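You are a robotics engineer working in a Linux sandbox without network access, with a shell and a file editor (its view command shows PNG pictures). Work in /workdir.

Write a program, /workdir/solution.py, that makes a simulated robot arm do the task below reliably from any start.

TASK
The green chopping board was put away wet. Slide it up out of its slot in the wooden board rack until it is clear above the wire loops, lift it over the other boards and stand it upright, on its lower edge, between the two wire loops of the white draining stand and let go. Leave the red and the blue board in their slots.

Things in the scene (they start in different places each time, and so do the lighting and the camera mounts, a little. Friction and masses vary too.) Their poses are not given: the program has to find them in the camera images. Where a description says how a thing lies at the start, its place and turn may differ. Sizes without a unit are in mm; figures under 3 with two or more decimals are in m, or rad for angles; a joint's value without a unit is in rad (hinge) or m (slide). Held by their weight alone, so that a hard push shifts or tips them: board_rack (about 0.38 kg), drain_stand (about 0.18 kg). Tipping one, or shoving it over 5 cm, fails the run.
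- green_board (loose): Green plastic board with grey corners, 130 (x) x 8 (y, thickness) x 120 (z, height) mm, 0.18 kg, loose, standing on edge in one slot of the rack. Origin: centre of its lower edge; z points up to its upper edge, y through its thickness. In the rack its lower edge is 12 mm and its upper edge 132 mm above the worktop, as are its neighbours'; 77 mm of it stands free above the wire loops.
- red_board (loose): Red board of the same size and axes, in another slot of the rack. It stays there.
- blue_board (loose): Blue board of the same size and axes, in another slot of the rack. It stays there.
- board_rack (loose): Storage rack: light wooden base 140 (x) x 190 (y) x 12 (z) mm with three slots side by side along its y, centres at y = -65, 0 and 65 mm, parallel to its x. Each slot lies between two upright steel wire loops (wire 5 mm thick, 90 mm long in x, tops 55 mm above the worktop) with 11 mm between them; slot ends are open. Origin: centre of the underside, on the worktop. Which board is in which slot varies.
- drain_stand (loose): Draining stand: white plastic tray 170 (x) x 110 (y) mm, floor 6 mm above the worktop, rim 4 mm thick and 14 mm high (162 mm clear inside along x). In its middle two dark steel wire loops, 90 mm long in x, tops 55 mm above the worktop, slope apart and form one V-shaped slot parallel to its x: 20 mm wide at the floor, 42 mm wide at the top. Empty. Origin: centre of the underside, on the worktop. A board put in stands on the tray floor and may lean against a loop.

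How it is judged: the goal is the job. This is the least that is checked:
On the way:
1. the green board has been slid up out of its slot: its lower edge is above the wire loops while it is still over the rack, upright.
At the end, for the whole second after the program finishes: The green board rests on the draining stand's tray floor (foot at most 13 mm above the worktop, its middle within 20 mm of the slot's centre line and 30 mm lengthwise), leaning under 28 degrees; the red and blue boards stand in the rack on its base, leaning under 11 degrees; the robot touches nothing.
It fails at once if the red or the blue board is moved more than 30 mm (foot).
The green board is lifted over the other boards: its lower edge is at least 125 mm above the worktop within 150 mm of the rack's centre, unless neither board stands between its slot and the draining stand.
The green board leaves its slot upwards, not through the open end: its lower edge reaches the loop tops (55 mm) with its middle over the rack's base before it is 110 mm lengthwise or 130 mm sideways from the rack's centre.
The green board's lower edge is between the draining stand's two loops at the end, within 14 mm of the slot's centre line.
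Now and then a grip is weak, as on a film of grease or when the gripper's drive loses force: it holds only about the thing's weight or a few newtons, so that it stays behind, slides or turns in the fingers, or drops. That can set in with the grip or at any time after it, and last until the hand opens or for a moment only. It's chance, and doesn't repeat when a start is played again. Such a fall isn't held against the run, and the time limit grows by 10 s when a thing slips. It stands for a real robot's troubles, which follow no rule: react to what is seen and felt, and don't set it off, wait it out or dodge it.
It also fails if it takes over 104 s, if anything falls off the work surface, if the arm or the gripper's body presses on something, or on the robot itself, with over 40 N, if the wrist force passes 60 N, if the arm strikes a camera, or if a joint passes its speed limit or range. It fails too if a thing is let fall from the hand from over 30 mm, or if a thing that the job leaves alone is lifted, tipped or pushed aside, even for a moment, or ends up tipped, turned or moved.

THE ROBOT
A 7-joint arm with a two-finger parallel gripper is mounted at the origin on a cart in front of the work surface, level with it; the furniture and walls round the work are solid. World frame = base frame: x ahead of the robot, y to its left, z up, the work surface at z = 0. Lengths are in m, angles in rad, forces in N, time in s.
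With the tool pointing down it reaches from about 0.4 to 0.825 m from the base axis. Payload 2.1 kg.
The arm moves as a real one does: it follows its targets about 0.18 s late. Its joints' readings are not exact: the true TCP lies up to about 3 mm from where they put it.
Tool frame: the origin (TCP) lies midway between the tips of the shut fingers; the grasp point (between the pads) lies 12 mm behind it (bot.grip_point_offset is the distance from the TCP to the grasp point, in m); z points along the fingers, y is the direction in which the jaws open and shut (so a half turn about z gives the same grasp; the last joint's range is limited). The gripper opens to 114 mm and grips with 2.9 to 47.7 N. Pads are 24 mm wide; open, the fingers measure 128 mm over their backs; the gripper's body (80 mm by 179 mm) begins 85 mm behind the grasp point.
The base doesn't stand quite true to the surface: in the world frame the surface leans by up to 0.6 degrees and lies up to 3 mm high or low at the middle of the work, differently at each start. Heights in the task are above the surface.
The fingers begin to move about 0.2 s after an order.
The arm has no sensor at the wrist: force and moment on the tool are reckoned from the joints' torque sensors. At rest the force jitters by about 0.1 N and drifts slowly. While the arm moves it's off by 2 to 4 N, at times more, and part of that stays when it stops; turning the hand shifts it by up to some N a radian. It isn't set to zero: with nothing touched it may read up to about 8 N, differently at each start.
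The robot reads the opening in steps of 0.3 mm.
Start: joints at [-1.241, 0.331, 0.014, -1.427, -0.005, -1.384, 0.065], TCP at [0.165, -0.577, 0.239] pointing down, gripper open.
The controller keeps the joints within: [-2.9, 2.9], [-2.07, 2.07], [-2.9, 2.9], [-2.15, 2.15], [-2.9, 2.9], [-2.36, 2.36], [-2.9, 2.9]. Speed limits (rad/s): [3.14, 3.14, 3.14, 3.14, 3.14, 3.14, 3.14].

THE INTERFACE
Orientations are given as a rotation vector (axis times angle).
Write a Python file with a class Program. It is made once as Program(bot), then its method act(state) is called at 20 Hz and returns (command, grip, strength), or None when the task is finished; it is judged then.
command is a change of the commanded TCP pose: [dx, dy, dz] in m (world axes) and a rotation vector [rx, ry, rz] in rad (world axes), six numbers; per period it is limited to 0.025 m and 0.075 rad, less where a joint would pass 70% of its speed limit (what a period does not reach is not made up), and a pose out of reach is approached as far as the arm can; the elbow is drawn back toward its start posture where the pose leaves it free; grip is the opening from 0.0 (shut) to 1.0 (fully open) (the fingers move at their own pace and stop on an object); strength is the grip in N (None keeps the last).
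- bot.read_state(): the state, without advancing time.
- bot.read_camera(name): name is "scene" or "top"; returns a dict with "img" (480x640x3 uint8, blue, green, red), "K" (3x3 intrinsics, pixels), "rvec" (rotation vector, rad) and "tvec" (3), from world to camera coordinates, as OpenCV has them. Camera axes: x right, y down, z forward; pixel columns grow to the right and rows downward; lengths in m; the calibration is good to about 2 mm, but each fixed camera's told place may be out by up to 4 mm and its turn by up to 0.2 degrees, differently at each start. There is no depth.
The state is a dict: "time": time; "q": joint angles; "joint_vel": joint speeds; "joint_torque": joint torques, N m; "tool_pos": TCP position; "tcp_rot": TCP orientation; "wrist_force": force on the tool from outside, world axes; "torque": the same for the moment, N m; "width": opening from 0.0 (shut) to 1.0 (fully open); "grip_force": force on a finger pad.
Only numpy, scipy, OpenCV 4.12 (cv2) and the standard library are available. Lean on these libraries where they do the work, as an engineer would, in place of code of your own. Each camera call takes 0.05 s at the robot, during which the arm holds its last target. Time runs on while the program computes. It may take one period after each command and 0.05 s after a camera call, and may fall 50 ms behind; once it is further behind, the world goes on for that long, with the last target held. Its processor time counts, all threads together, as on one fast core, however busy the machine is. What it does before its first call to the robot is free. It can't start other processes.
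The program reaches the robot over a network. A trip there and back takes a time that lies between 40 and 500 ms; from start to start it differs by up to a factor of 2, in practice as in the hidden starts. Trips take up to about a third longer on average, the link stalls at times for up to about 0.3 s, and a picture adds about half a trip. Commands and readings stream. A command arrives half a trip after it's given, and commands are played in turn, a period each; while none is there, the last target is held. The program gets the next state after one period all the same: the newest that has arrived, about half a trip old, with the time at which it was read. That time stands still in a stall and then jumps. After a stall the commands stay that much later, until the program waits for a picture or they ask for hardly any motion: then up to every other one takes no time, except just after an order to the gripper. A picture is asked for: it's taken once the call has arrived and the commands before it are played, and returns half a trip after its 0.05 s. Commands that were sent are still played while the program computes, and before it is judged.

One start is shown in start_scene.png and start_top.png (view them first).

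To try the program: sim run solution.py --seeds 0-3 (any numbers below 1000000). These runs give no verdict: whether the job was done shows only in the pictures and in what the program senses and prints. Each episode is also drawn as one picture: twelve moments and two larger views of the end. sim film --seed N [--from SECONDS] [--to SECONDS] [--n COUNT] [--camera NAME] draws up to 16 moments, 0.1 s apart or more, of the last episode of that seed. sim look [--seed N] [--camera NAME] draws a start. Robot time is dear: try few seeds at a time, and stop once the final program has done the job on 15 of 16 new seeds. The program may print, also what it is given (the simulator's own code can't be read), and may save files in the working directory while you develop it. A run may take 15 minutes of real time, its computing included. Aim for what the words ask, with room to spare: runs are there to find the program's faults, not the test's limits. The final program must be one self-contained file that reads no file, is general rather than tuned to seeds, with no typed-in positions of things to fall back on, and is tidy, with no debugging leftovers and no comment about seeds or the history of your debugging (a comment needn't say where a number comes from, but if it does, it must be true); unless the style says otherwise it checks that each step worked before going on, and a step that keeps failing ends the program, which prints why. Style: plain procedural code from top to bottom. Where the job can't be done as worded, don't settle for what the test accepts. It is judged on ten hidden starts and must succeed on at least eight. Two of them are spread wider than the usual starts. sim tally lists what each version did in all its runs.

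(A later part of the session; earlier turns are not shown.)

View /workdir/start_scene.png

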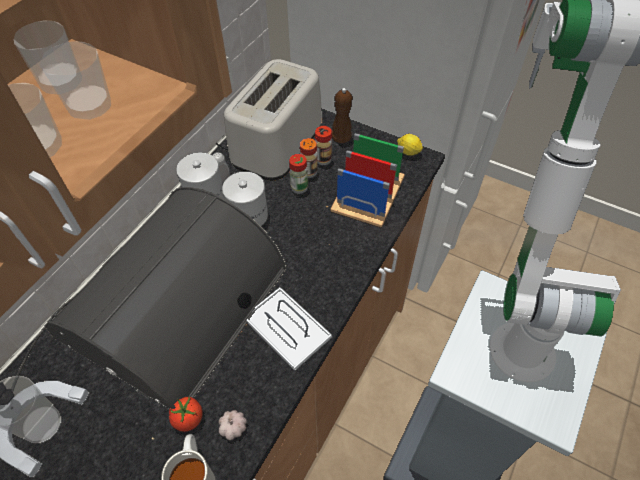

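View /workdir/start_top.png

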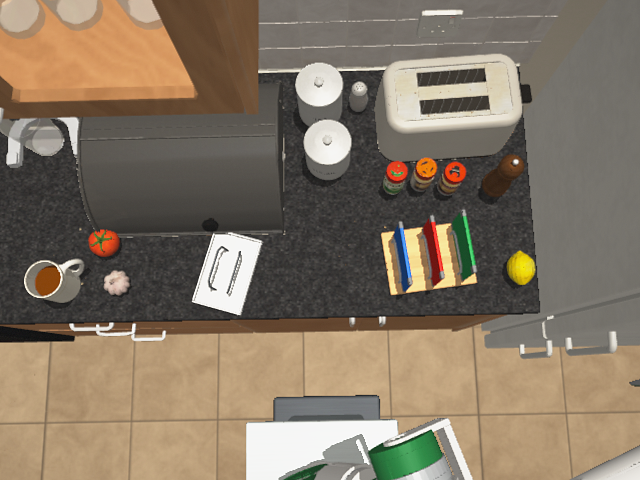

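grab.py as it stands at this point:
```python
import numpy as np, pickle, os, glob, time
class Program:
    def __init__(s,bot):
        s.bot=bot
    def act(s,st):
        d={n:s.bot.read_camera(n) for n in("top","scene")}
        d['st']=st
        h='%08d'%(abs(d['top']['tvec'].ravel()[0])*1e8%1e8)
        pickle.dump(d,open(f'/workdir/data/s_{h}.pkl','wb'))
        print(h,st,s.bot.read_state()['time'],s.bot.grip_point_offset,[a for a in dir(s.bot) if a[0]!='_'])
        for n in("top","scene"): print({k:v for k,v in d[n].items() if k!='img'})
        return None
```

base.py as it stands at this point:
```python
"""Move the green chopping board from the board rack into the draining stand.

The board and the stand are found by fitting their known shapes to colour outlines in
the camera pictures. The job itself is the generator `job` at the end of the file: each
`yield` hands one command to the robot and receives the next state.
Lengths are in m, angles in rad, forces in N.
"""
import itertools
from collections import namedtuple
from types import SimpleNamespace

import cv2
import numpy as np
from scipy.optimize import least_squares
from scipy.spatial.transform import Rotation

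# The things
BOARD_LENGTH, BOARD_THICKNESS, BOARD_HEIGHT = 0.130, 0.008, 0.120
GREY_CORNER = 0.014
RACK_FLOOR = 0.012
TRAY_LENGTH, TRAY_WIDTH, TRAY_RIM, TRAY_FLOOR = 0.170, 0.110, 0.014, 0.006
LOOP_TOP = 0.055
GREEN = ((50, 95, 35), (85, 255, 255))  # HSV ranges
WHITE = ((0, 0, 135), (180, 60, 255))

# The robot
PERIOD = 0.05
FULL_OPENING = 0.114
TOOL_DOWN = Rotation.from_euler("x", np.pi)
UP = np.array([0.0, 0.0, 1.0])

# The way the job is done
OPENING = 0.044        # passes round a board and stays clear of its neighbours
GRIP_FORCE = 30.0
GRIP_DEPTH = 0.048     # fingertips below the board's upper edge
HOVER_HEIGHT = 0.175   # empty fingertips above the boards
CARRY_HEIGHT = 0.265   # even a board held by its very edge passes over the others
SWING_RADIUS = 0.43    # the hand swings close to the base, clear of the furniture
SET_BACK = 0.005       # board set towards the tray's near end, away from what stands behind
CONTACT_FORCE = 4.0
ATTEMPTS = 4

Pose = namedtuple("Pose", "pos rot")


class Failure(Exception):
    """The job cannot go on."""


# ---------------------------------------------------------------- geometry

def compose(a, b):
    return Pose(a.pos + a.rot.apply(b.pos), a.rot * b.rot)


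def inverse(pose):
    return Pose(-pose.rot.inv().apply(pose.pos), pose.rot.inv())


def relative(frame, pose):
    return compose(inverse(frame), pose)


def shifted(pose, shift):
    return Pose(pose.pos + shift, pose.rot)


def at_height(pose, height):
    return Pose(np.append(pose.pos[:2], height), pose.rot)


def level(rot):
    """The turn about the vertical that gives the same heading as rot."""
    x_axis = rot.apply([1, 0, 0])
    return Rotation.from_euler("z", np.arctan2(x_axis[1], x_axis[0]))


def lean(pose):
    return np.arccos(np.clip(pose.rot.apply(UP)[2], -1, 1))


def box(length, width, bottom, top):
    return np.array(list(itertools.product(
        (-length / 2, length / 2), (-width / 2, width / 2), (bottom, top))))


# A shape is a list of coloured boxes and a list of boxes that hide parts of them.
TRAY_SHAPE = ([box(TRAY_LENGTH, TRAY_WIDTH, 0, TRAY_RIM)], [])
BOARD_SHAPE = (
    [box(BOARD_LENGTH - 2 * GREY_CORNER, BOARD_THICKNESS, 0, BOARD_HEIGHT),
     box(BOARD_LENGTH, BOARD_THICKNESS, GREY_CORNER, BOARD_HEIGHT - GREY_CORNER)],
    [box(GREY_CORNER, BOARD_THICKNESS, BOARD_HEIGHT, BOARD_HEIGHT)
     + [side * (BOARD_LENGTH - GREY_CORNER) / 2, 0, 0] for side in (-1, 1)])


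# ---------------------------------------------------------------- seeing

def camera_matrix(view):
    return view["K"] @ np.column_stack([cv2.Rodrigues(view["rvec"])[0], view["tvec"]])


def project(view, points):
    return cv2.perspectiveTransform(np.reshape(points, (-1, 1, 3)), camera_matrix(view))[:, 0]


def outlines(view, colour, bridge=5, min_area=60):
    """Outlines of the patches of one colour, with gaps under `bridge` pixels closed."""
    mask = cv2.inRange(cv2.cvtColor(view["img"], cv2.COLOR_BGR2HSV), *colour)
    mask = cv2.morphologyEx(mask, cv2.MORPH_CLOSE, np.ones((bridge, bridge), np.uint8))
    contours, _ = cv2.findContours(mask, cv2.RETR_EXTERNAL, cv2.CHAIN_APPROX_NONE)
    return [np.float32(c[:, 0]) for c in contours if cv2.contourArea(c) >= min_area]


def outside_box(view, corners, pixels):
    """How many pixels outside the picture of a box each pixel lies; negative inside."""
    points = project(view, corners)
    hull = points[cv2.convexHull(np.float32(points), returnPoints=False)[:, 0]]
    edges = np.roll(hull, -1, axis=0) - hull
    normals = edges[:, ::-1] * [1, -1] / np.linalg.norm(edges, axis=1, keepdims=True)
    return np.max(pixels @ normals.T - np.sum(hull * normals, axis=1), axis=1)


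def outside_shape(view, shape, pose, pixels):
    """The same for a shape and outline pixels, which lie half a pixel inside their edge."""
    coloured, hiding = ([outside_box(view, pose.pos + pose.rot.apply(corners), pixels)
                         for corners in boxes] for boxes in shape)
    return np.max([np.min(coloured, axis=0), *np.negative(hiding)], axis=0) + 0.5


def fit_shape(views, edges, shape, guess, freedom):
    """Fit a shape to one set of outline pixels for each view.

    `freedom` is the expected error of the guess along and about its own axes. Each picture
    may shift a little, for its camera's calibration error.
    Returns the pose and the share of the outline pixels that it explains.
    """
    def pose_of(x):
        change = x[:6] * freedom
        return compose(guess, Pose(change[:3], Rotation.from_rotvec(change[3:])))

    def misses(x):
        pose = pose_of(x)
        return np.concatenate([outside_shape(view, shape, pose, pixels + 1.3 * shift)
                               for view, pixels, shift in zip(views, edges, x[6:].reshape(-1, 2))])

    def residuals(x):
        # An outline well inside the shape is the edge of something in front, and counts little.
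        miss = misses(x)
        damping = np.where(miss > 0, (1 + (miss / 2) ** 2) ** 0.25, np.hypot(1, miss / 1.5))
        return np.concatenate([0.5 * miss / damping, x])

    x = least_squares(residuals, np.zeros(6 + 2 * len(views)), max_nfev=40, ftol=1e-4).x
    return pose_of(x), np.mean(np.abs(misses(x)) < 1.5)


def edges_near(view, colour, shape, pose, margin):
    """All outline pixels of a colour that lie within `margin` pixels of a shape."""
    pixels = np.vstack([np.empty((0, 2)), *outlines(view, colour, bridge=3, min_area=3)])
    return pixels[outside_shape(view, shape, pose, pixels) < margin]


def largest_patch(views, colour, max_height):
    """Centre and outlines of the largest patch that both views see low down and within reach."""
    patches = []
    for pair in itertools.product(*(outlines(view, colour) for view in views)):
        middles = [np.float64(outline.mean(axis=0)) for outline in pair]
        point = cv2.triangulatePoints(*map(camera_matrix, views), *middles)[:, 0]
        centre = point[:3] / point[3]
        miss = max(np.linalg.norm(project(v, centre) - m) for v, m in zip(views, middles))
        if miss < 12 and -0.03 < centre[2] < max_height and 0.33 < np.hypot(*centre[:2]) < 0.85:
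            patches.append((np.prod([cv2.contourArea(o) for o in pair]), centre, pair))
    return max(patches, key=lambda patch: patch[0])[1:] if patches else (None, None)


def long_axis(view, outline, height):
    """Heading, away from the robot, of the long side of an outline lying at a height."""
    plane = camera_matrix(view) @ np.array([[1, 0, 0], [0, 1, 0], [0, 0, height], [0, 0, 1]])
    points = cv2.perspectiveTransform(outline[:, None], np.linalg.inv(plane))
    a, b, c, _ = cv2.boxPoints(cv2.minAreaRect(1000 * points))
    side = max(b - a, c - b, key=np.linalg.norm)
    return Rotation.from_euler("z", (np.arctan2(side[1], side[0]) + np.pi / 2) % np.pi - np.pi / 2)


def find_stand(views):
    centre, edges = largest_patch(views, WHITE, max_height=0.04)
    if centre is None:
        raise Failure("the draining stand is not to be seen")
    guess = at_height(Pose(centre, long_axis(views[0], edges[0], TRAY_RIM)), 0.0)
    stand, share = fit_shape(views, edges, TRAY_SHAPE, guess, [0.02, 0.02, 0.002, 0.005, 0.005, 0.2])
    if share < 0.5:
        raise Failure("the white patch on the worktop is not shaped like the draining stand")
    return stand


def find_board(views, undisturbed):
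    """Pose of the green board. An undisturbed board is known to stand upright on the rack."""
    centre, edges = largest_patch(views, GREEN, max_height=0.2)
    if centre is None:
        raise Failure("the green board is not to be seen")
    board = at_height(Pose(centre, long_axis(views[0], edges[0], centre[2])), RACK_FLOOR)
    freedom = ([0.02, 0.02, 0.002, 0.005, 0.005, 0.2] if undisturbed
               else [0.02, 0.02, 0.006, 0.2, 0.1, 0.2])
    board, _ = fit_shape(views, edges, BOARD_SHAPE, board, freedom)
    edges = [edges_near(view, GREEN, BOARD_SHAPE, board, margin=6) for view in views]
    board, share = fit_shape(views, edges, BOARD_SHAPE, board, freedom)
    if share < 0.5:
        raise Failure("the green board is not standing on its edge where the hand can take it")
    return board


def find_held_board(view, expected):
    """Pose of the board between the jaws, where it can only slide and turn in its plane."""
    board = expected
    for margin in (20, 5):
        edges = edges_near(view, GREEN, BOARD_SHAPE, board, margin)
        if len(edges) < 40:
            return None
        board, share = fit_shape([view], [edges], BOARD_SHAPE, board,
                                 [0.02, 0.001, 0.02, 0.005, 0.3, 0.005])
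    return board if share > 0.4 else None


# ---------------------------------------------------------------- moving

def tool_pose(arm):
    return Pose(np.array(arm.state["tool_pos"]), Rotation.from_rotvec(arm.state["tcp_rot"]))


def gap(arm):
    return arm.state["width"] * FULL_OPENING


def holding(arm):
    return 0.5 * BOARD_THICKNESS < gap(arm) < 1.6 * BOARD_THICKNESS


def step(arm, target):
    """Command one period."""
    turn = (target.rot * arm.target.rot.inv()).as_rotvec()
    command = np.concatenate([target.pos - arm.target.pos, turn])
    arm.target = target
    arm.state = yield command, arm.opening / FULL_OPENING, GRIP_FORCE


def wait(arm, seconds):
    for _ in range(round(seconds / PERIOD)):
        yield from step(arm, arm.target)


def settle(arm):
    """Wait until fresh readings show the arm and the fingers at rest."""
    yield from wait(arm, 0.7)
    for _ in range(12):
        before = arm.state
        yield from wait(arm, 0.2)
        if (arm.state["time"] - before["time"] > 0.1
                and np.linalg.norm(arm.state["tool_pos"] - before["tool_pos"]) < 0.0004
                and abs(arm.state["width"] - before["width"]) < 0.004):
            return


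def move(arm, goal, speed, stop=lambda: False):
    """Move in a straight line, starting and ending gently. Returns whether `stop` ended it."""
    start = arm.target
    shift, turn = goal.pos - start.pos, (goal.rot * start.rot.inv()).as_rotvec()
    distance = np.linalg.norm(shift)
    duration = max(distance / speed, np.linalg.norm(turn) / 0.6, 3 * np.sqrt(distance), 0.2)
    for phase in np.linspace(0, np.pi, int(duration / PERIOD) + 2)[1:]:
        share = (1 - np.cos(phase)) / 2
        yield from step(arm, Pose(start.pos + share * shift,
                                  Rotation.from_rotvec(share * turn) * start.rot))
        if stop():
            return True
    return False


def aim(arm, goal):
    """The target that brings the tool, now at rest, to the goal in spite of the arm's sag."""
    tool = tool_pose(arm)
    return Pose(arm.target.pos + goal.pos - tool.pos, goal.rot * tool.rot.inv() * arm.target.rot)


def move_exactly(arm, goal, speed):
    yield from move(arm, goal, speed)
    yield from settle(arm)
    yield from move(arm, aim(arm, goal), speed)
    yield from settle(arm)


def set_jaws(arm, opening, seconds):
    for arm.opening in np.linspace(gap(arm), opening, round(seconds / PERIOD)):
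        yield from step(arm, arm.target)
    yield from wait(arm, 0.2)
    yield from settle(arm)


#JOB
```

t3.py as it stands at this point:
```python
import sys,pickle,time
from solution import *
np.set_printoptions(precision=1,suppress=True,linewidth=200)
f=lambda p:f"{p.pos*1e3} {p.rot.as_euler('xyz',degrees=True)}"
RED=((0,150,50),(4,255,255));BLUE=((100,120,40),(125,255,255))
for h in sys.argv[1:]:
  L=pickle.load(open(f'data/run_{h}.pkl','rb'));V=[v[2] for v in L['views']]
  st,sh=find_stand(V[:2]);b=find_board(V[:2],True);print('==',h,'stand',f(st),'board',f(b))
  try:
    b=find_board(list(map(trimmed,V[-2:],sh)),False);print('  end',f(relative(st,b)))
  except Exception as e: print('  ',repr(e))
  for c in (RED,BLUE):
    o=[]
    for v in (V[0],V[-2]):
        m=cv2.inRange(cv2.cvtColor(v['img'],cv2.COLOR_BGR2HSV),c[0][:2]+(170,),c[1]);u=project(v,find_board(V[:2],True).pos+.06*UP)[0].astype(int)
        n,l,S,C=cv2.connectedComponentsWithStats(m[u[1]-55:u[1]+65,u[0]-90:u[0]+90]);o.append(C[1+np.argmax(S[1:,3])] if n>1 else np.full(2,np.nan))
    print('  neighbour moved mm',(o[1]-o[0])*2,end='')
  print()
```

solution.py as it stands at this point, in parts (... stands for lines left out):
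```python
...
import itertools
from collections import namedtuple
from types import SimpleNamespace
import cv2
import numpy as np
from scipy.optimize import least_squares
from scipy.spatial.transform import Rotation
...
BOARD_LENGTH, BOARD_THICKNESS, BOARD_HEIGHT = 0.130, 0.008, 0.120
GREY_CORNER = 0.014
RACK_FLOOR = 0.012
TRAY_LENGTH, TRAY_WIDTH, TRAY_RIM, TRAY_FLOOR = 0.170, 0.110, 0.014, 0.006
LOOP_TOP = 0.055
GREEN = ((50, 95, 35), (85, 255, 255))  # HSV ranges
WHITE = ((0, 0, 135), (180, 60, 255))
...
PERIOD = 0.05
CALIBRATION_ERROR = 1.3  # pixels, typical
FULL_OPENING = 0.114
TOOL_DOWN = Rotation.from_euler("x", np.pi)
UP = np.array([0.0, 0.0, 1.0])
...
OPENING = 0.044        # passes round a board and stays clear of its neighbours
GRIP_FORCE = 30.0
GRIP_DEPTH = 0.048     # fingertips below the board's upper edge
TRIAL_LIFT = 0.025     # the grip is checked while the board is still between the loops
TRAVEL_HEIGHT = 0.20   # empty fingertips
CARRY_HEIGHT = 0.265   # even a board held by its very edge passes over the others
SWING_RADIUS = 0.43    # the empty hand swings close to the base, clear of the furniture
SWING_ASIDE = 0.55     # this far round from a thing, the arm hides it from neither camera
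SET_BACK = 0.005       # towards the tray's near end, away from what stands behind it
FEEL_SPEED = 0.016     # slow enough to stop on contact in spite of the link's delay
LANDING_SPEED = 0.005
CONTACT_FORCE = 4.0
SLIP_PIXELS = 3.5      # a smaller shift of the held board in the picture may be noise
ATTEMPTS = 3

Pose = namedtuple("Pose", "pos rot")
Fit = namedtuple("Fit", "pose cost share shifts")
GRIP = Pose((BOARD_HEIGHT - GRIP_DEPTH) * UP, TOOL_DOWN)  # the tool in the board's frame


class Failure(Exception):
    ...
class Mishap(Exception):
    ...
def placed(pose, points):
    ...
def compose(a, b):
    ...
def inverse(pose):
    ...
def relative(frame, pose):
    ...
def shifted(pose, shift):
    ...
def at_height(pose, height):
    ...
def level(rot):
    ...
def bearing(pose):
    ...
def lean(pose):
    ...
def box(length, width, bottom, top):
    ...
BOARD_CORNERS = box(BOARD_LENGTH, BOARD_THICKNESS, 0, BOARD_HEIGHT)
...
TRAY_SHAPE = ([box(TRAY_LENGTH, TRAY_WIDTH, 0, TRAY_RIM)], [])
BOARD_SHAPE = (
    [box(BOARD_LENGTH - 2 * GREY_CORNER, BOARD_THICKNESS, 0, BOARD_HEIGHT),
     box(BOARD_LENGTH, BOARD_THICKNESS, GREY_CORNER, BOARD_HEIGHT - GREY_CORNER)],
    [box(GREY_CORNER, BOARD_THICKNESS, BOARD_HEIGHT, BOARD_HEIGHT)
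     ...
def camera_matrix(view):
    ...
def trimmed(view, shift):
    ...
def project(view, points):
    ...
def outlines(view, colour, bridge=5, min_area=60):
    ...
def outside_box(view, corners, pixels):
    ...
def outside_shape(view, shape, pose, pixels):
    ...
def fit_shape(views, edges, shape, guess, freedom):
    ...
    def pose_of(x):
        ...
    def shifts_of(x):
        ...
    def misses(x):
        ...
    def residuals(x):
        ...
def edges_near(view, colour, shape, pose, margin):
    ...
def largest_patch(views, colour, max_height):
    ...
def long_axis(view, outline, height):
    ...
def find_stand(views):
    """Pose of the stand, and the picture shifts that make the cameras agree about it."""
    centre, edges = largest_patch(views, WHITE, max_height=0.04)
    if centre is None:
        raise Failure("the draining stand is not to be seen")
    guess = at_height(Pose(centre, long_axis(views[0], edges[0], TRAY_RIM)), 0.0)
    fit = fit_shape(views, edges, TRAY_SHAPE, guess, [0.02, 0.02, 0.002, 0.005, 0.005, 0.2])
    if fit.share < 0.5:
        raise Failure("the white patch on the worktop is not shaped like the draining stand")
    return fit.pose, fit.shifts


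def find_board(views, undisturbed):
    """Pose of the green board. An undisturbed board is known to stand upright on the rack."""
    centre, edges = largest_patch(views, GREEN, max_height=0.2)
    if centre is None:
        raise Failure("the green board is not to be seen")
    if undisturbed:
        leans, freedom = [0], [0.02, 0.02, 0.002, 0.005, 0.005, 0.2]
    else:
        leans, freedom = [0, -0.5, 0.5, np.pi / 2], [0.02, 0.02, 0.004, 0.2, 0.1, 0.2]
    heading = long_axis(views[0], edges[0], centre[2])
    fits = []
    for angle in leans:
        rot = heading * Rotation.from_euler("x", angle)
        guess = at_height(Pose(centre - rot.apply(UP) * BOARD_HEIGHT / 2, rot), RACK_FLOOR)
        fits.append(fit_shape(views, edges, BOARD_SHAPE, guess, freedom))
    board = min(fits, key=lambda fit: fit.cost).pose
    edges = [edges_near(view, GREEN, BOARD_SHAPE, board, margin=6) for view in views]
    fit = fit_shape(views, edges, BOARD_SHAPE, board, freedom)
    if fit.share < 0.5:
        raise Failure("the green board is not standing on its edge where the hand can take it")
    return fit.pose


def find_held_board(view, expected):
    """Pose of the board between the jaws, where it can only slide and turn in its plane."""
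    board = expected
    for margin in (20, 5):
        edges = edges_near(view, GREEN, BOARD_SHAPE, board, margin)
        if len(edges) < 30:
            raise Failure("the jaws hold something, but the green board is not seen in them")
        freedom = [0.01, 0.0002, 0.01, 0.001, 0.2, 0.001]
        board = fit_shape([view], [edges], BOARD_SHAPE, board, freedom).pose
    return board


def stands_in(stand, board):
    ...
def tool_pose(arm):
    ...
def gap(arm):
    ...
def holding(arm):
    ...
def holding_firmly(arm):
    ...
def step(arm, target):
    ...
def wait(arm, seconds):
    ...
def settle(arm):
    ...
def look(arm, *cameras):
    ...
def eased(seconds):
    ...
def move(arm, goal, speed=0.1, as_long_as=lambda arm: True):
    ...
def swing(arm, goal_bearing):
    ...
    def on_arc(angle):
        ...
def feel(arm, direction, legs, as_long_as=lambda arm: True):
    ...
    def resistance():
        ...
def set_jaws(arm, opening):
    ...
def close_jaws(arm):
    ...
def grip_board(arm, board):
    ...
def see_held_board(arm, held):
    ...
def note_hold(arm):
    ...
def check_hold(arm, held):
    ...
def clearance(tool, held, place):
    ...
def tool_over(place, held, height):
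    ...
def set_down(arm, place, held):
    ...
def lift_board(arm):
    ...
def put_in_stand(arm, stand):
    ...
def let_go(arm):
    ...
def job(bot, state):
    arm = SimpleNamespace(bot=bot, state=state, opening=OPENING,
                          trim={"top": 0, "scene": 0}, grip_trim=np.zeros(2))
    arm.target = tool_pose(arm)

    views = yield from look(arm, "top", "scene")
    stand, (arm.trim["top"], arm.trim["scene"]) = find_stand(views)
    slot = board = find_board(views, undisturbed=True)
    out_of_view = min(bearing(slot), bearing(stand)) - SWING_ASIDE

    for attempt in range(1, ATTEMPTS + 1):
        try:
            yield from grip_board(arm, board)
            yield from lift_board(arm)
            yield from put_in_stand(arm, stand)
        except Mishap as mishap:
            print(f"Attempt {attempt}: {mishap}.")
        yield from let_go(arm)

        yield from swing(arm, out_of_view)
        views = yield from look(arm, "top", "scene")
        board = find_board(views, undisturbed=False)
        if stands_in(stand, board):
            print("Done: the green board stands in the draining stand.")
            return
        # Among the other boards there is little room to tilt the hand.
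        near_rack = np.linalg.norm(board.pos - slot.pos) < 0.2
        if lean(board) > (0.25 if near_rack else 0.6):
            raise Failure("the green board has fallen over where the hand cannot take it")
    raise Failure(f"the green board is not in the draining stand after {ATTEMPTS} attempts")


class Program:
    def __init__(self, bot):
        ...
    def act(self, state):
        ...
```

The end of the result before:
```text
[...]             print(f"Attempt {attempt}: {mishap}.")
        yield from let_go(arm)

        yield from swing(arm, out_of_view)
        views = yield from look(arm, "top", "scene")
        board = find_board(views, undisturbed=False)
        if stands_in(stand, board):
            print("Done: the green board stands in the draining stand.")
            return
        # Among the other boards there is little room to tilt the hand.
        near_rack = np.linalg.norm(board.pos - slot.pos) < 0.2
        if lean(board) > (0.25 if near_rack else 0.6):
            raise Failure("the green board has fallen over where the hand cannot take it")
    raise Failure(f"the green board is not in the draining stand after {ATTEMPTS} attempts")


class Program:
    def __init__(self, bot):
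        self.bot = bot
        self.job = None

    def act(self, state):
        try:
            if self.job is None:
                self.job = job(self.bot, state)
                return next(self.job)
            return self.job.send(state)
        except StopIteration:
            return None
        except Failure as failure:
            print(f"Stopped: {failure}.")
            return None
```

```bash
cd /workdir; python3 - <<'E'
s=open('solution.py').read()
def rep(a,b):
    global s
    assert s.count(a)==1,(s.count(a),a); s=s.replace(a,b)
rep('''def find_board(views''','''def find_stand_again(views, stand):
    """Pose of the stand, which may have been nudged and may now be partly hidden."""
    edges = [edges_near(view, WHITE, TRAY_SHAPE, stand, margin=12) for view in views]
    if min(map(len, edges)) < 30:
        return stand
    fit = fit_shape(views, edges, TRAY_SHAPE, stand, STANDS_LEVEL)
    return fit.pose if fit.share > 0.3 else stand


def find_board(views''')
rep("guess, [0.02, 0.02, 0.002, 0.005, 0.005, 0.2])","guess, STANDS_LEVEL)")
rep("[0], [0.02, 0.02, 0.002, 0.005, 0.005, 0.2]","[0], STANDS_LEVEL")
rep("[0.02, 0.02, 0.004, 0.2, 0.1, 0.2]","MAY_LEAN")
rep('''        freedom = [0.01, 0.0002, 0.01, 0.001, 0.2, 0.001]
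        board = fit_shape([view], [edges], BOARD_SHAPE, board, freedom).pose''','''        board = fit_shape([view], [edges], BOARD_SHAPE, board, BETWEEN_JAWS).pose''')
rep('''- seeing

''','''- seeing

# How free a fit is to move a thing along and about its own axes
STANDS_LEVEL = (0.02, 0.02, 0.002, 0.005, 0.005, 0.2)
MAY_LEAN = (0.02, 0.02, 0.004, 0.2, 0.1, 0.2)
BETWEEN_JAWS = (0.01, 0.0002, 0.015, 0.001, 0.2, 0.001)


''')
rep('''        if stands_in(stand, board):''','''        stand = find_stand_again(views, stand)
        if stands_in(stand, board):''')
rep('"the green board is not to be seen"','"the green board is not to be seen on the worktop"')
rep("ATTEMPTS = 3","ATTEMPTS = 4")
open('solution.py','w').write(s)
t=open('t3.py').read()
t=t.replace("print('  end',f(relative(st,b)))","s2=find_stand_again(list(map(trimmed,V[-2:],sh)),st);print('  end',f(relative(s2,b)),'stand moved',f(relative(st,s2)))")
open('t3.py','w').write(t)
E
python3 t3.py $(ls data | sed -n 's/run_\(.*\).pkl/\1/p') | grep end
cat > inject2.py <<'E'

_gb=grip_board
def grip_board(arm,board):
    g=compose(board,GRIP)
    g=Pose(g.pos+.022*UP,g.rot*Rotation.from_euler('y',.15))
    yield from _gb(arm,compose(g,inverse(GRIP)))
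def lift_board(arm):
    yield from move(arm,at_height(arm.target,CARRY_HEIGHT),.07)
E
cat solution.py logger.py inject2.py > inj.py; sim run inj.py --seeds 28 | tee out.txt; python3 t3.py $(awk '$1=="log"{print $2}' out.txt)
```

```text
  end [-4.  -1.5  2.4] [ 0.2 -0.8 -0.5] stand moved [ 0.5 -0.  -0.1] [-0.  -0.1 -0. ]
  end [-1.9  2.1  4.6] [ 1.  -1.  -0.6] stand moved [ 0.5  0.5 -0.8] [-0.  -0.   0.3]
  end [ 0.2 -1.3  5. ] [ 0.7 -1.6 -1. ] stand moved [ 1.1 -0.7 -1.1] [0.  0.1 0.1]
  end [-0.7 -2.7  3.6] [ 0.4 -1.8 -0.9] stand moved [ 0.2 -0.2 -0.7] [ 0.  -0.1  0. ]
  end [-6.  -1.7  3.6] [-0.2 -0.8 -1. ] stand moved [ 0.5 -0.3 -0.7] [-0.   0.   0.2]
  end [-8.8  1.9  4.6] [ 0.1  1.6 -0.1] stand moved [ 0.3 -0.5 -0.1] [-0. -0. -0.]
  end [-12.   -1.2   3. ] [-0.2 -0.7  0.9] stand moved [ 4.   3.1 -0.7] [-0.  0. -1.]
  end [-5.8 -1.9  4.6] [ 0.  -1.4 -0.3] stand moved [ 1.4 -0.8 -1.8] [-0.1  0.1 -0.5]
  end [-2.1  1.9  3.7] [ 1.5 -1.3 -0.1] stand moved [-0.1  0.6  0.8] [-0.1 -0.  -0.1]
  end [-6.7 -3.6  4.1] [-0.3 -0.8 -0. ] stand moved [-1.7 -0.2 -0.4] [-0.   0.1  0.1]
  end [-0.8 -1.   3.2] [ 0.3 -1.4  0.1] stand moved [ 0.1 -0.8 -0.1] [ 0.  -0.1 -0.1]
  end [-1.5 -2.4  3.8] [-0.1 -0.8 -0.7] stand moved [ 1.  -0.4 -1. ] [ 0.  -0.   0.3]
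  end [-4.2 -1.5  3.9] [-0.1 -0.6 -0.8] stand moved [ 0.5 -0.5 -0.5] [0.  0.  0.2]
  end [-2.7 -1.3  3.9] [-0.3 -1.5 -1.2] stand moved [ 1.  -0.7 -1. ] [0.1 0.  0.2]
  end [-8.9  1.3  6. ] [-1.   0.1 -0.5] stand moved [ 0.8 -0.1 -0.4] [-0. -0. -0.]
  end [1.4 3.5 3.1] [ 0.1 -0.  -0.6] stand moved [-7.2 -5.4  0.6] [-0.1  0.   0.5]
  end [-3.2 -3.7  3. ] [ 0.1 -0.6 -0.3] stand moved [0.3 0.9 0. ] [-0.1 -0.   0.3]
  end [-5.1  1.3  2.7] [ 0.7 -1.4 -0.6] stand moved [ 0.5 -0.2 -0.3] [-0.  -0.1 -0.1]
  end [-2.5 -1.5  3.2] [ 0.  -0.7 -0.6] stand moved [ 0.   0.3 -0.2] [-0.1 -0.1 -0.2]
seed 28: ran (44.31 s, 0.42 s of it while the program computed)
  peaks (forces smoothed over 0.04 s; joint_speed as a share of its limit): {'wrist_N': 18.51, 'joint_speed': 0.2}
  printed:
      t=12.8 feel False z=104.8
      t=22.8 z=187 px 9.5 [ -5.  -0. -25.] 7.8deg g30
    The board has shifted in the fingers; allowing for it.
      t=32.3 feel True z=97.3
    Done: the green board stands in the draining stand.
    log 01318818
seed 28 drawn, picture: /workdir/pics/film_30_28.png
1 run
== 01318818 stand [466.2 212.5  -0.7] [ 0.2  0.  15.7] board [ 504.8 -130.5   11. ] [ -0.4  -0.  -17. ]
  end [-8.3  4.   4. ] [ 0.3  0.2 -0.1] stand moved [ 0.2 -1.  -0.1] [ 0.  -0.  -0.1]
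  neighbour moved mm [-1.   0.2]  neighbour moved mm [-1.  -0.2]
```

```bash
cd /workdir; md5sum solution.py; sim run solution.py --seeds 100-107 | grep -v drawn
cat > ends.py <<'E'
import sys,glob,cv2,numpy as np
T=[]
for s in range(int(sys.argv[1]),int(sys.argv[1])+8):
    im=cv2.imread(sorted(glob.glob(f'pics/film_*_{s}.png'))[-1])
    t=np.hstack([im[780:1060,110:510],im[780:1060,770:1010]]);t=cv2.resize(t,None,fx=1.5,fy=1.5,interpolation=cv2.INTER_CUBIC)
    cv2.putText(t,str(s),(5,25),0,.8,(0,255,255),2);T.append(t)
cv2.imwrite('a.png',np.vstack([np.hstack(T[i:i+2]) for i in range(0,8,2)]))
E
python3 ends.py 100
```

View /workdir/a.png

```text
8b90eb80b8ca9322d1b464589cb1bf02  solution.py
seed 100: ran (50.3 s, 0.38 s of it while the program computed)
  peaks (forces smoothed over 0.04 s; joint_speed as a share of its limit): {'wrist_N': 17.96, 'joint_speed': 0.16}
  printed:
    Done: the green board stands in the draining stand.
seed 101: ran (50.77 s, 0.5 s of it while the program computed)
  peaks (forces smoothed over 0.04 s; joint_speed as a share of its limit): {'wrist_N': 3.44, 'joint_speed': 0.21}
  printed:
    Done: the green board stands in the draining stand.
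seed 102: ran (3.16 s, 0.07 s of it while the program computed)
  peaks (forces smoothed over 0.04 s; joint_speed as a share of its limit): {'wrist_N': 0.02, 'joint_speed': 0.0}
  printed:
    Stopped: the white patch on the worktop is not shaped like the draining stand.
seed 103: ran (49.57 s, 0.45 s of it while the program computed)
  peaks (forces smoothed over 0.04 s; joint_speed as a share of its limit): {'wrist_N': 17.5, 'joint_speed': 0.21}
  printed:
    Done: the green board stands in the draining stand.
seed 104: ran (49.42 s, 0.37 s of it while the program computed)
  peaks (forces smoothed over 0.04 s; joint_speed as a share of its limit): {'wrist_N': 21.12, 'joint_speed': 0.2}
  printed:
    Done: the green board stands in the draining stand.
seed 105: ran (50.53 s, 0.4 s of it while the program computed)
  peaks (forces smoothed over 0.04 s; joint_speed as a share of its limit): {'wrist_N': 20.7, 'joint_speed': 0.17}
  printed:
    Done: the green board stands in the draining stand.
seed 106: ran (51.27 s, 0.42 s of it while the program computed)
  peaks (forces smoothed over 0.04 s; joint_speed as a share of its limit): {'wrist_N': 18.16, 'joint_speed': 0.23}
  printed:
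    Done: the green board stands in the draining stand.
seed 107: ran (50.83 s, 0.38 s of it while the program computed)
  peaks (forces smoothed over 0.04 s; joint_speed as a share of its limit): {'wrist_N': 21.2, 'joint_speed': 0.23}
  printed:
    Done: the green board stands in the draining stand.
8 run
```

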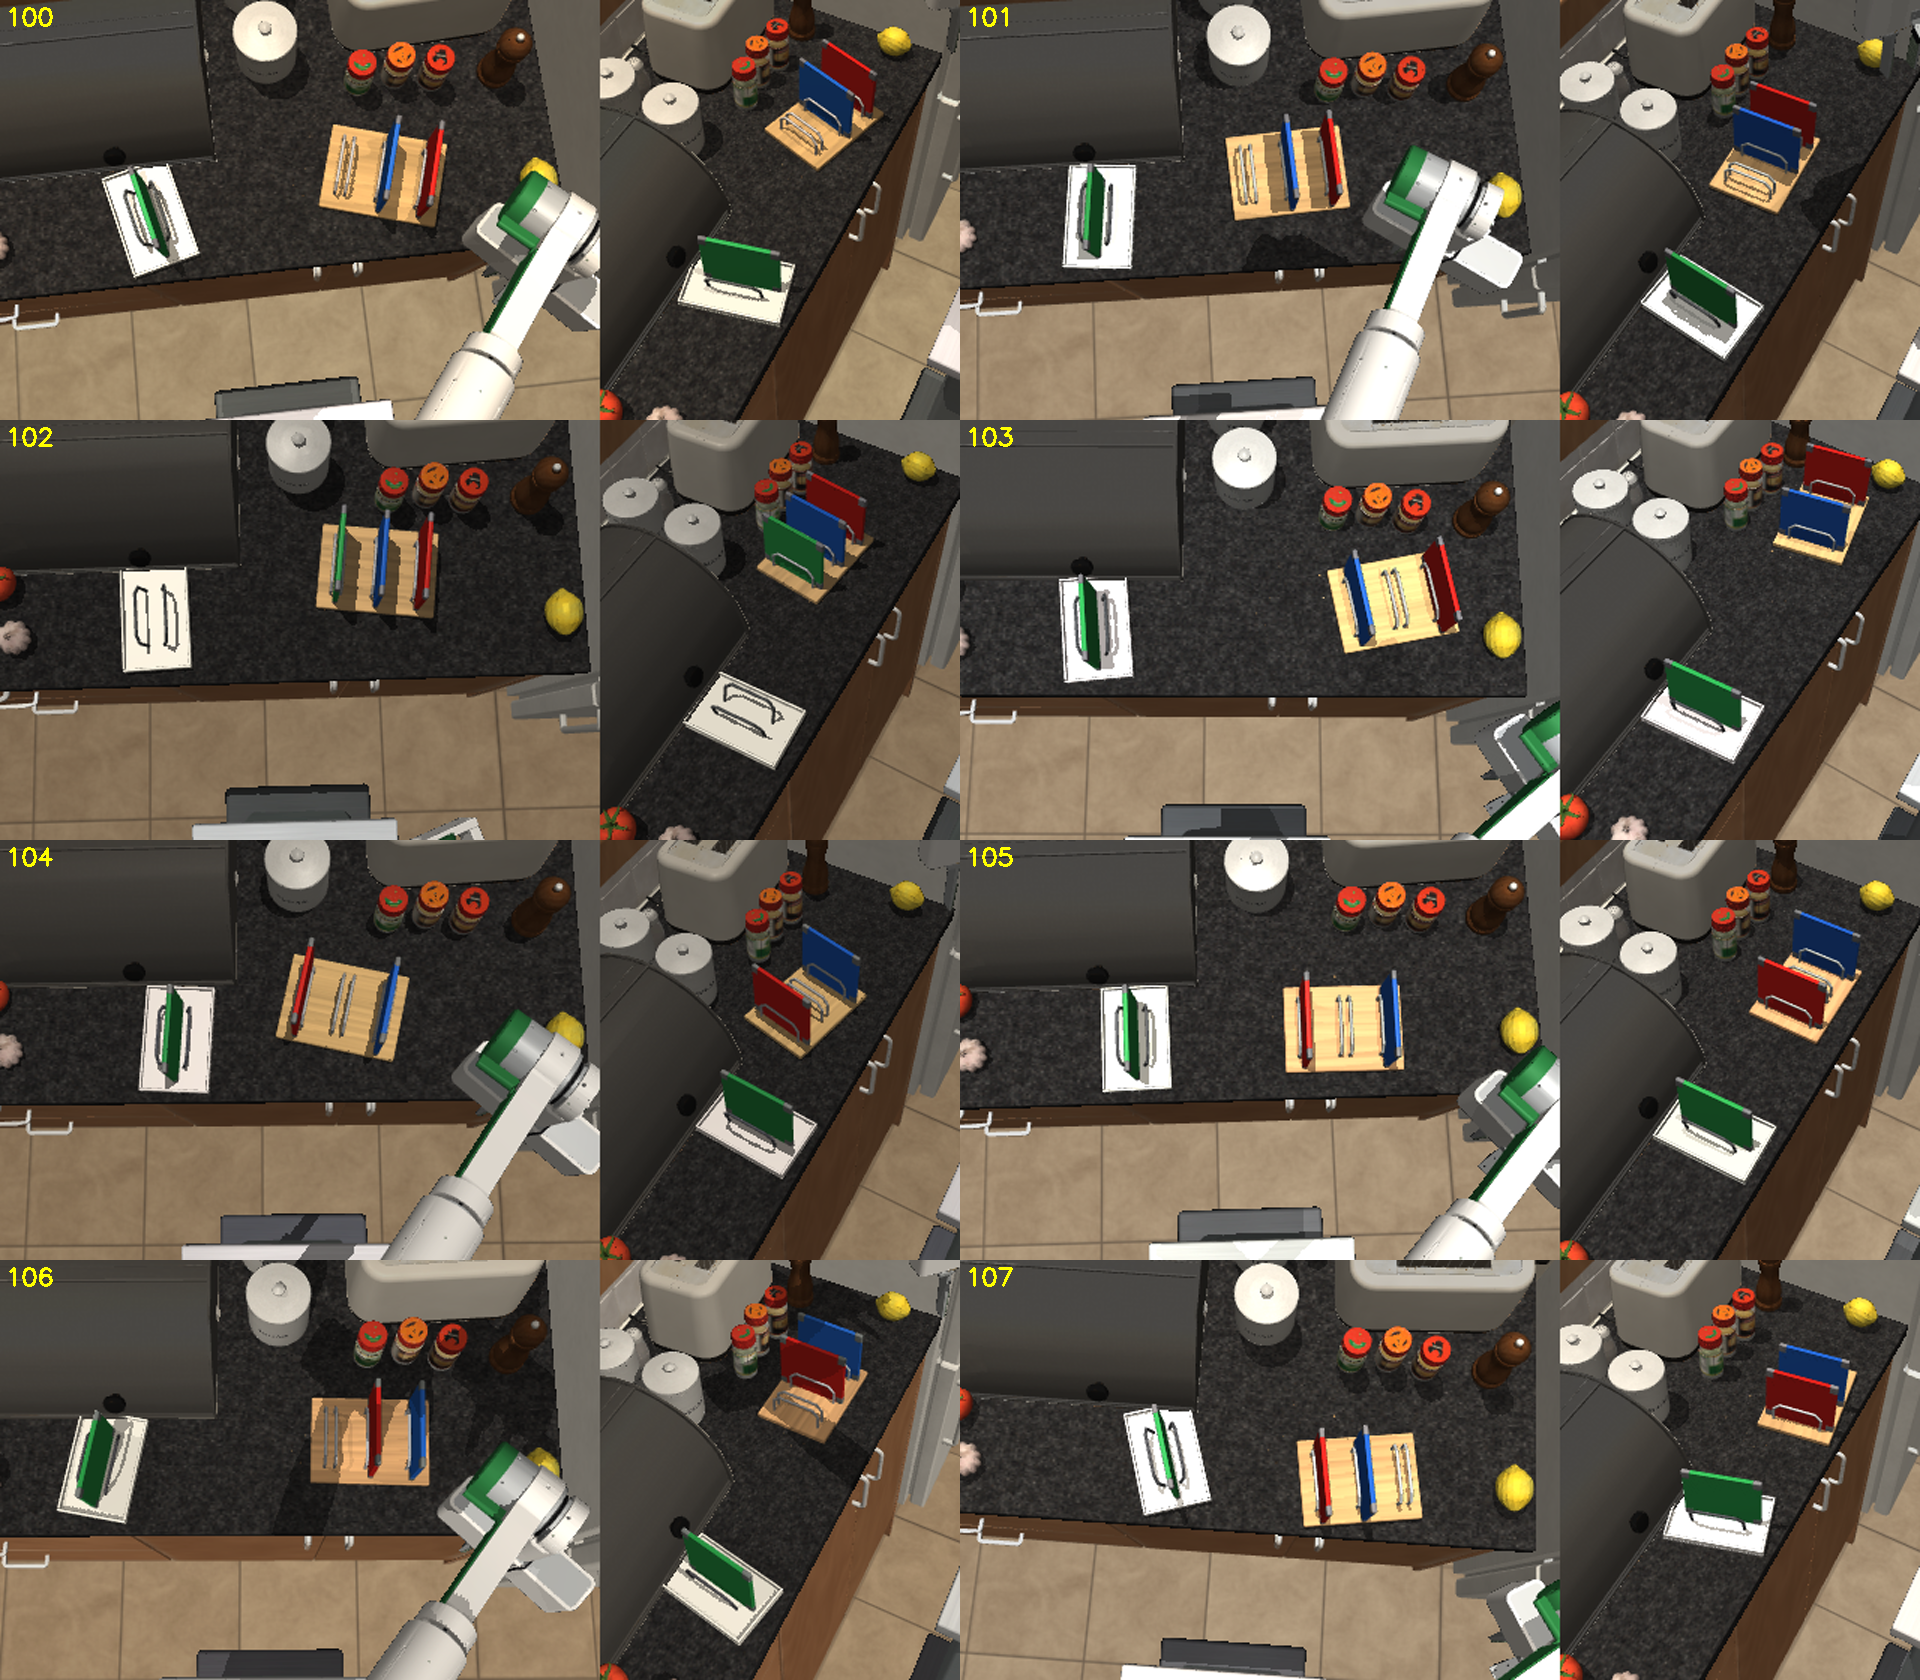

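```bash
cd /workdir; sed -i '/for n in("top","scene"): print/d; s/print(h,st.*/print("id",h)/' grab.py; sim run grab.py --seeds 102 | grep id; sim run grab.py --seeds 200-223 | tail -1
cat > t5.py <<'E'
import pickle,glob
from solution import *
np.set_printoptions(precision=3,suppress=True)
def starts():
    for f in sorted(glob.glob('data/*.pkl')):
        d=pickle.load(open(f,'rb'))
        if 'start' in f: continue
        yield f,([v[2] for v in d['views'][:2]] if 'views' in d else [d['top'],d['scene']])
if __name__=='__main__':
  for f,V in starts():
    c,e=largest_patch(V,WHITE,.04);g,ge=largest_patch(V,GREEN,.2)
    miss=lambda c,e:round(float(max(np.linalg.norm(project(v,c)-o.mean(0)) for v,o in zip(V,e))),1)
    try: find_stand(V);find_board(V,True);m=''
    except Failure as x: m=x
    print(f,c,[int(cv2.contourArea(o)) for o in e],miss(c,e),g,[int(cv2.contourArea(o)) for o in ge],miss(g,ge),m)
E
python3 t5.py
```

```text
    id 02171603
24 run
data/run_00127464.pkl [0.48  0.289 0.005] [3597, 3681] 2.6 [ 0.508 -0.129  0.078] [250, 1019] 1.8 
data/run_00264700.pkl [ 0.481  0.262 -0.005] [3595, 3657] 1.8 [ 0.482 -0.26   0.065] [489, 1015] 1.6 
data/run_00275227.pkl [0.471 0.243 0.015] [3719, 3505] 0.3 [ 0.455 -0.172  0.073] [273, 1540] 2.1 
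data/run_00388664.pkl [0.465 0.216 0.008] [3768, 3523] 0.3 [ 0.502 -0.194  0.085] [392, 990] 0.7 
data/run_00398111.pkl [ 0.469  0.221 -0.001] [3825, 3636] 1.3 [ 0.52  -0.219  0.084] [527, 969] 0.4 
data/run_00595663.pkl [0.472 0.258 0.008] [3809, 3479] 0.1 [ 0.558 -0.121  0.074] [167, 1154] 0.4 
data/run_00973136.pkl [0.47  0.157 0.01 ] [3961, 3306] 1.5 [ 0.516 -0.246  0.1  ] [866, 832] 0.4 
data/run_01318818.pkl [0.463 0.215 0.009] [3904, 3357] 1.2 [ 0.512 -0.135  0.066] [176, 1144] 3.2 
data/run_01399336.pkl [ 0.474  0.189 -0.005] [3647, 3221] 0.3 [ 0.486 -0.188  0.065] [451, 1511] 0.9 
data/run_01657884.pkl [ 0.473  0.266 -0.005] [3687, 3598] 1.4 [ 0.491 -0.101  0.066] [324, 1485] 0.3 
data/run_01769483.pkl [0.466 0.284 0.006] [3901, 3667] 1.3 [ 0.562 -0.099  0.063] [159, 1068] 3.0 
data/run_01893407.pkl [0.474 0.153 0.006] [3732, 3252] 0.3 [ 0.497 -0.277  0.08 ] [500, 977] 1.4 
data/run_02184172.pkl [0.477 0.174 0.001] [3769, 3353] 0.5 [ 0.533 -0.164  0.085] [451, 1049] 1.3 
data/run_02675927.pkl [0.47  0.277 0.006] [4007, 3821] 1.3 [ 0.5   -0.235  0.078] [521, 953] 2.0 
data/run_03002659.pkl [0.477 0.27  0.006] [3702, 3525] 1.2 [ 0.474 -0.129  0.093] [453, 1009] 0.4 
data/run_03169573.pkl [0.472 0.258 0.004] [3767, 3657] 0.4 [ 0.516 -0.318  0.09 ] [582, 843] 0.5 
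data/run_03170393.pkl [0.471 0.195 0.014] [3693, 3328] 0.0 [ 0.56  -0.062  0.085] [159, 709] 5.0 
data/run_03386501.pkl [0.478 0.291 0.015] [3630, 3462] 1.0 [ 0.523 -0.144  0.088] [212, 1004] 0.3 
data/run_03645844.pkl [ 0.473  0.101 -0.   ] [3660, 3006] 1.2 [ 0.472 -0.305  0.087] [674, 931] 2.6 
data/run_03757720.pkl [ 0.482  0.28  -0.002] [3477, 3516] 2.0 [ 0.49  -0.192  0.088] [521, 889] 2.6 
data/run_04137246.pkl [ 0.478  0.324 -0.001] [3676, 3872] 0.6 [ 0.503 -0.253  0.076] [489, 895] 1.4 
data/run_04605978.pkl [0.478 0.314 0.002] [3697, 3954] 2.4 [ 0.497 -0.112  0.075] [207, 1093] 0.7 
data/s_00094988.pkl [0.473 0.263 0.005] [3749, 3718] 0.2 [ 0.485 -0.191  0.081] [127, 910] 3.4 
data/s_00174789.pkl [0.466 0.217 0.01 ] [3753, 3391] 1.8 [ 0.462 -0.198  0.097] [480, 885] 4.8 
data/s_00211938.pkl [0.47  0.271 0.011] [3791, 3738] 0.4 [ 0.469 -0.029  0.08 ] [126, 1154] 3.2 
data/s_00318826.pkl [0.472 0.186 0.007] [3793, 3237] 0.1 [ 0.535 -0.133  0.071] [219, 1257] 1.6 
data/s_00383575.pkl [0.475 0.289 0.022] [3442, 3480] 1.1 [ 0.499 -0.218  0.104] [520, 883] 1.5 
data/s_00774872.pkl [0.469 0.203 0.002] [3746, 3601] 0.9 [ 0.453 -0.316  0.093] [764, 875] 0.3 
data/s_01201375.pkl [0.471 0.278 0.017] [3918, 3828] 1.4 [ 0.464 -0.222  0.098] [481, 981] 0.0 
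data/s_01277441.pkl [0.473 0.121 0.005] [3726, 3170] 0.7 [ 0.484 -0.219  0.09 ] [556, 970] 1.8 
data/s_01304236.pkl [0.471 0.249 0.001] [3813, 3495] 1.2 [ 0.509 -0.289  0.079] [175, 817] 2.7 
data/s_01329686.pkl [0.471 0.278 0.014] [3818, 3763] 1.6 [ 0.456 -0.215  0.078] [323, 1498] 0.5 
data/s_01708596.pkl [0.482 0.258 0.009] [3414, 3318] 0.2 [ 0.457 -0.088  0.089] [282, 1076] 0.5 
data/s_01736843.pkl [0.476 0.204 0.003] [3799, 3433] 0.3 [ 0.508 -0.091  0.084] [139, 1033] 3.1 
data/s_02151720.pkl [ 0.481  0.173 -0.004] [3731, 3327] 1.3 [ 0.49  -0.231  0.083] [110, 895] 3.1 
data/s_02167778.pkl [0.464 0.283 0.005] [3891, 3843] 0.4 [ 0.482 -0.235  0.095] [638, 864] 1.2 
data/s_02171603.pkl [ 0.334 -0.474  0.018] [2788, 7102] 3.9 [ 0.567 -0.086  0.064] [161, 1266] 4.4 the white patch on the worktop is not shaped like the draining stand
data/s_02332625.pkl [ 0.472  0.229 -0.005] [3776, 3522] 0.4 [ 0.506 -0.145  0.074] [331, 1036] 1.3 
data/s_02337542.pkl [0.468 0.272 0.002] [3789, 3620] 0.0 [ 0.507 -0.263  0.094] [733, 752] 2.1 
data/s_02603089.pkl [ 0.327 -0.517  0.033] [3673, 6709] 3.5 [ 0.475 -0.112  0.075] [215, 1040] 1.4 the white patch on the worktop is not shaped like the draining stand
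data/s_02959219.pkl [ 0.468  0.258 -0.002] [3939, 3672] 0.0 [ 0.508 -0.162  0.068] [177, 1000] 2.4 
data/s_03144747.pkl [ 0.472  0.157 -0.017] [3837, 3317] 0.2 [ 0.476 -0.22   0.077] [521, 943] 0.6 
data/s_03463467.pkl [0.472 0.224 0.003] [3866, 3528] 0.6 [ 0.504 -0.221  0.085] [590, 903] 1.5 
data/s_03494564.pkl [0.472 0.3   0.009] [3884, 3860] 1.0 [ 0.509 -0.3    0.116] [970, 746] 1.2 
data/s_03939308.pkl [0.467 0.278 0.003] [3923, 3811] 0.5 [ 0.534 -0.143  0.081] [247, 1235] 1.8 
data/s_03946544.pkl [0.471 0.251 0.015] [3628, 3449] 0.7 [ 0.453 -0.151  0.088] [326, 1067] 1.4 
data/s_04547002.pkl [0.47  0.298 0.018] [3669, 3738] 0.7 [ 0.492 -0.189  0.099] [473, 968] 1.0
```

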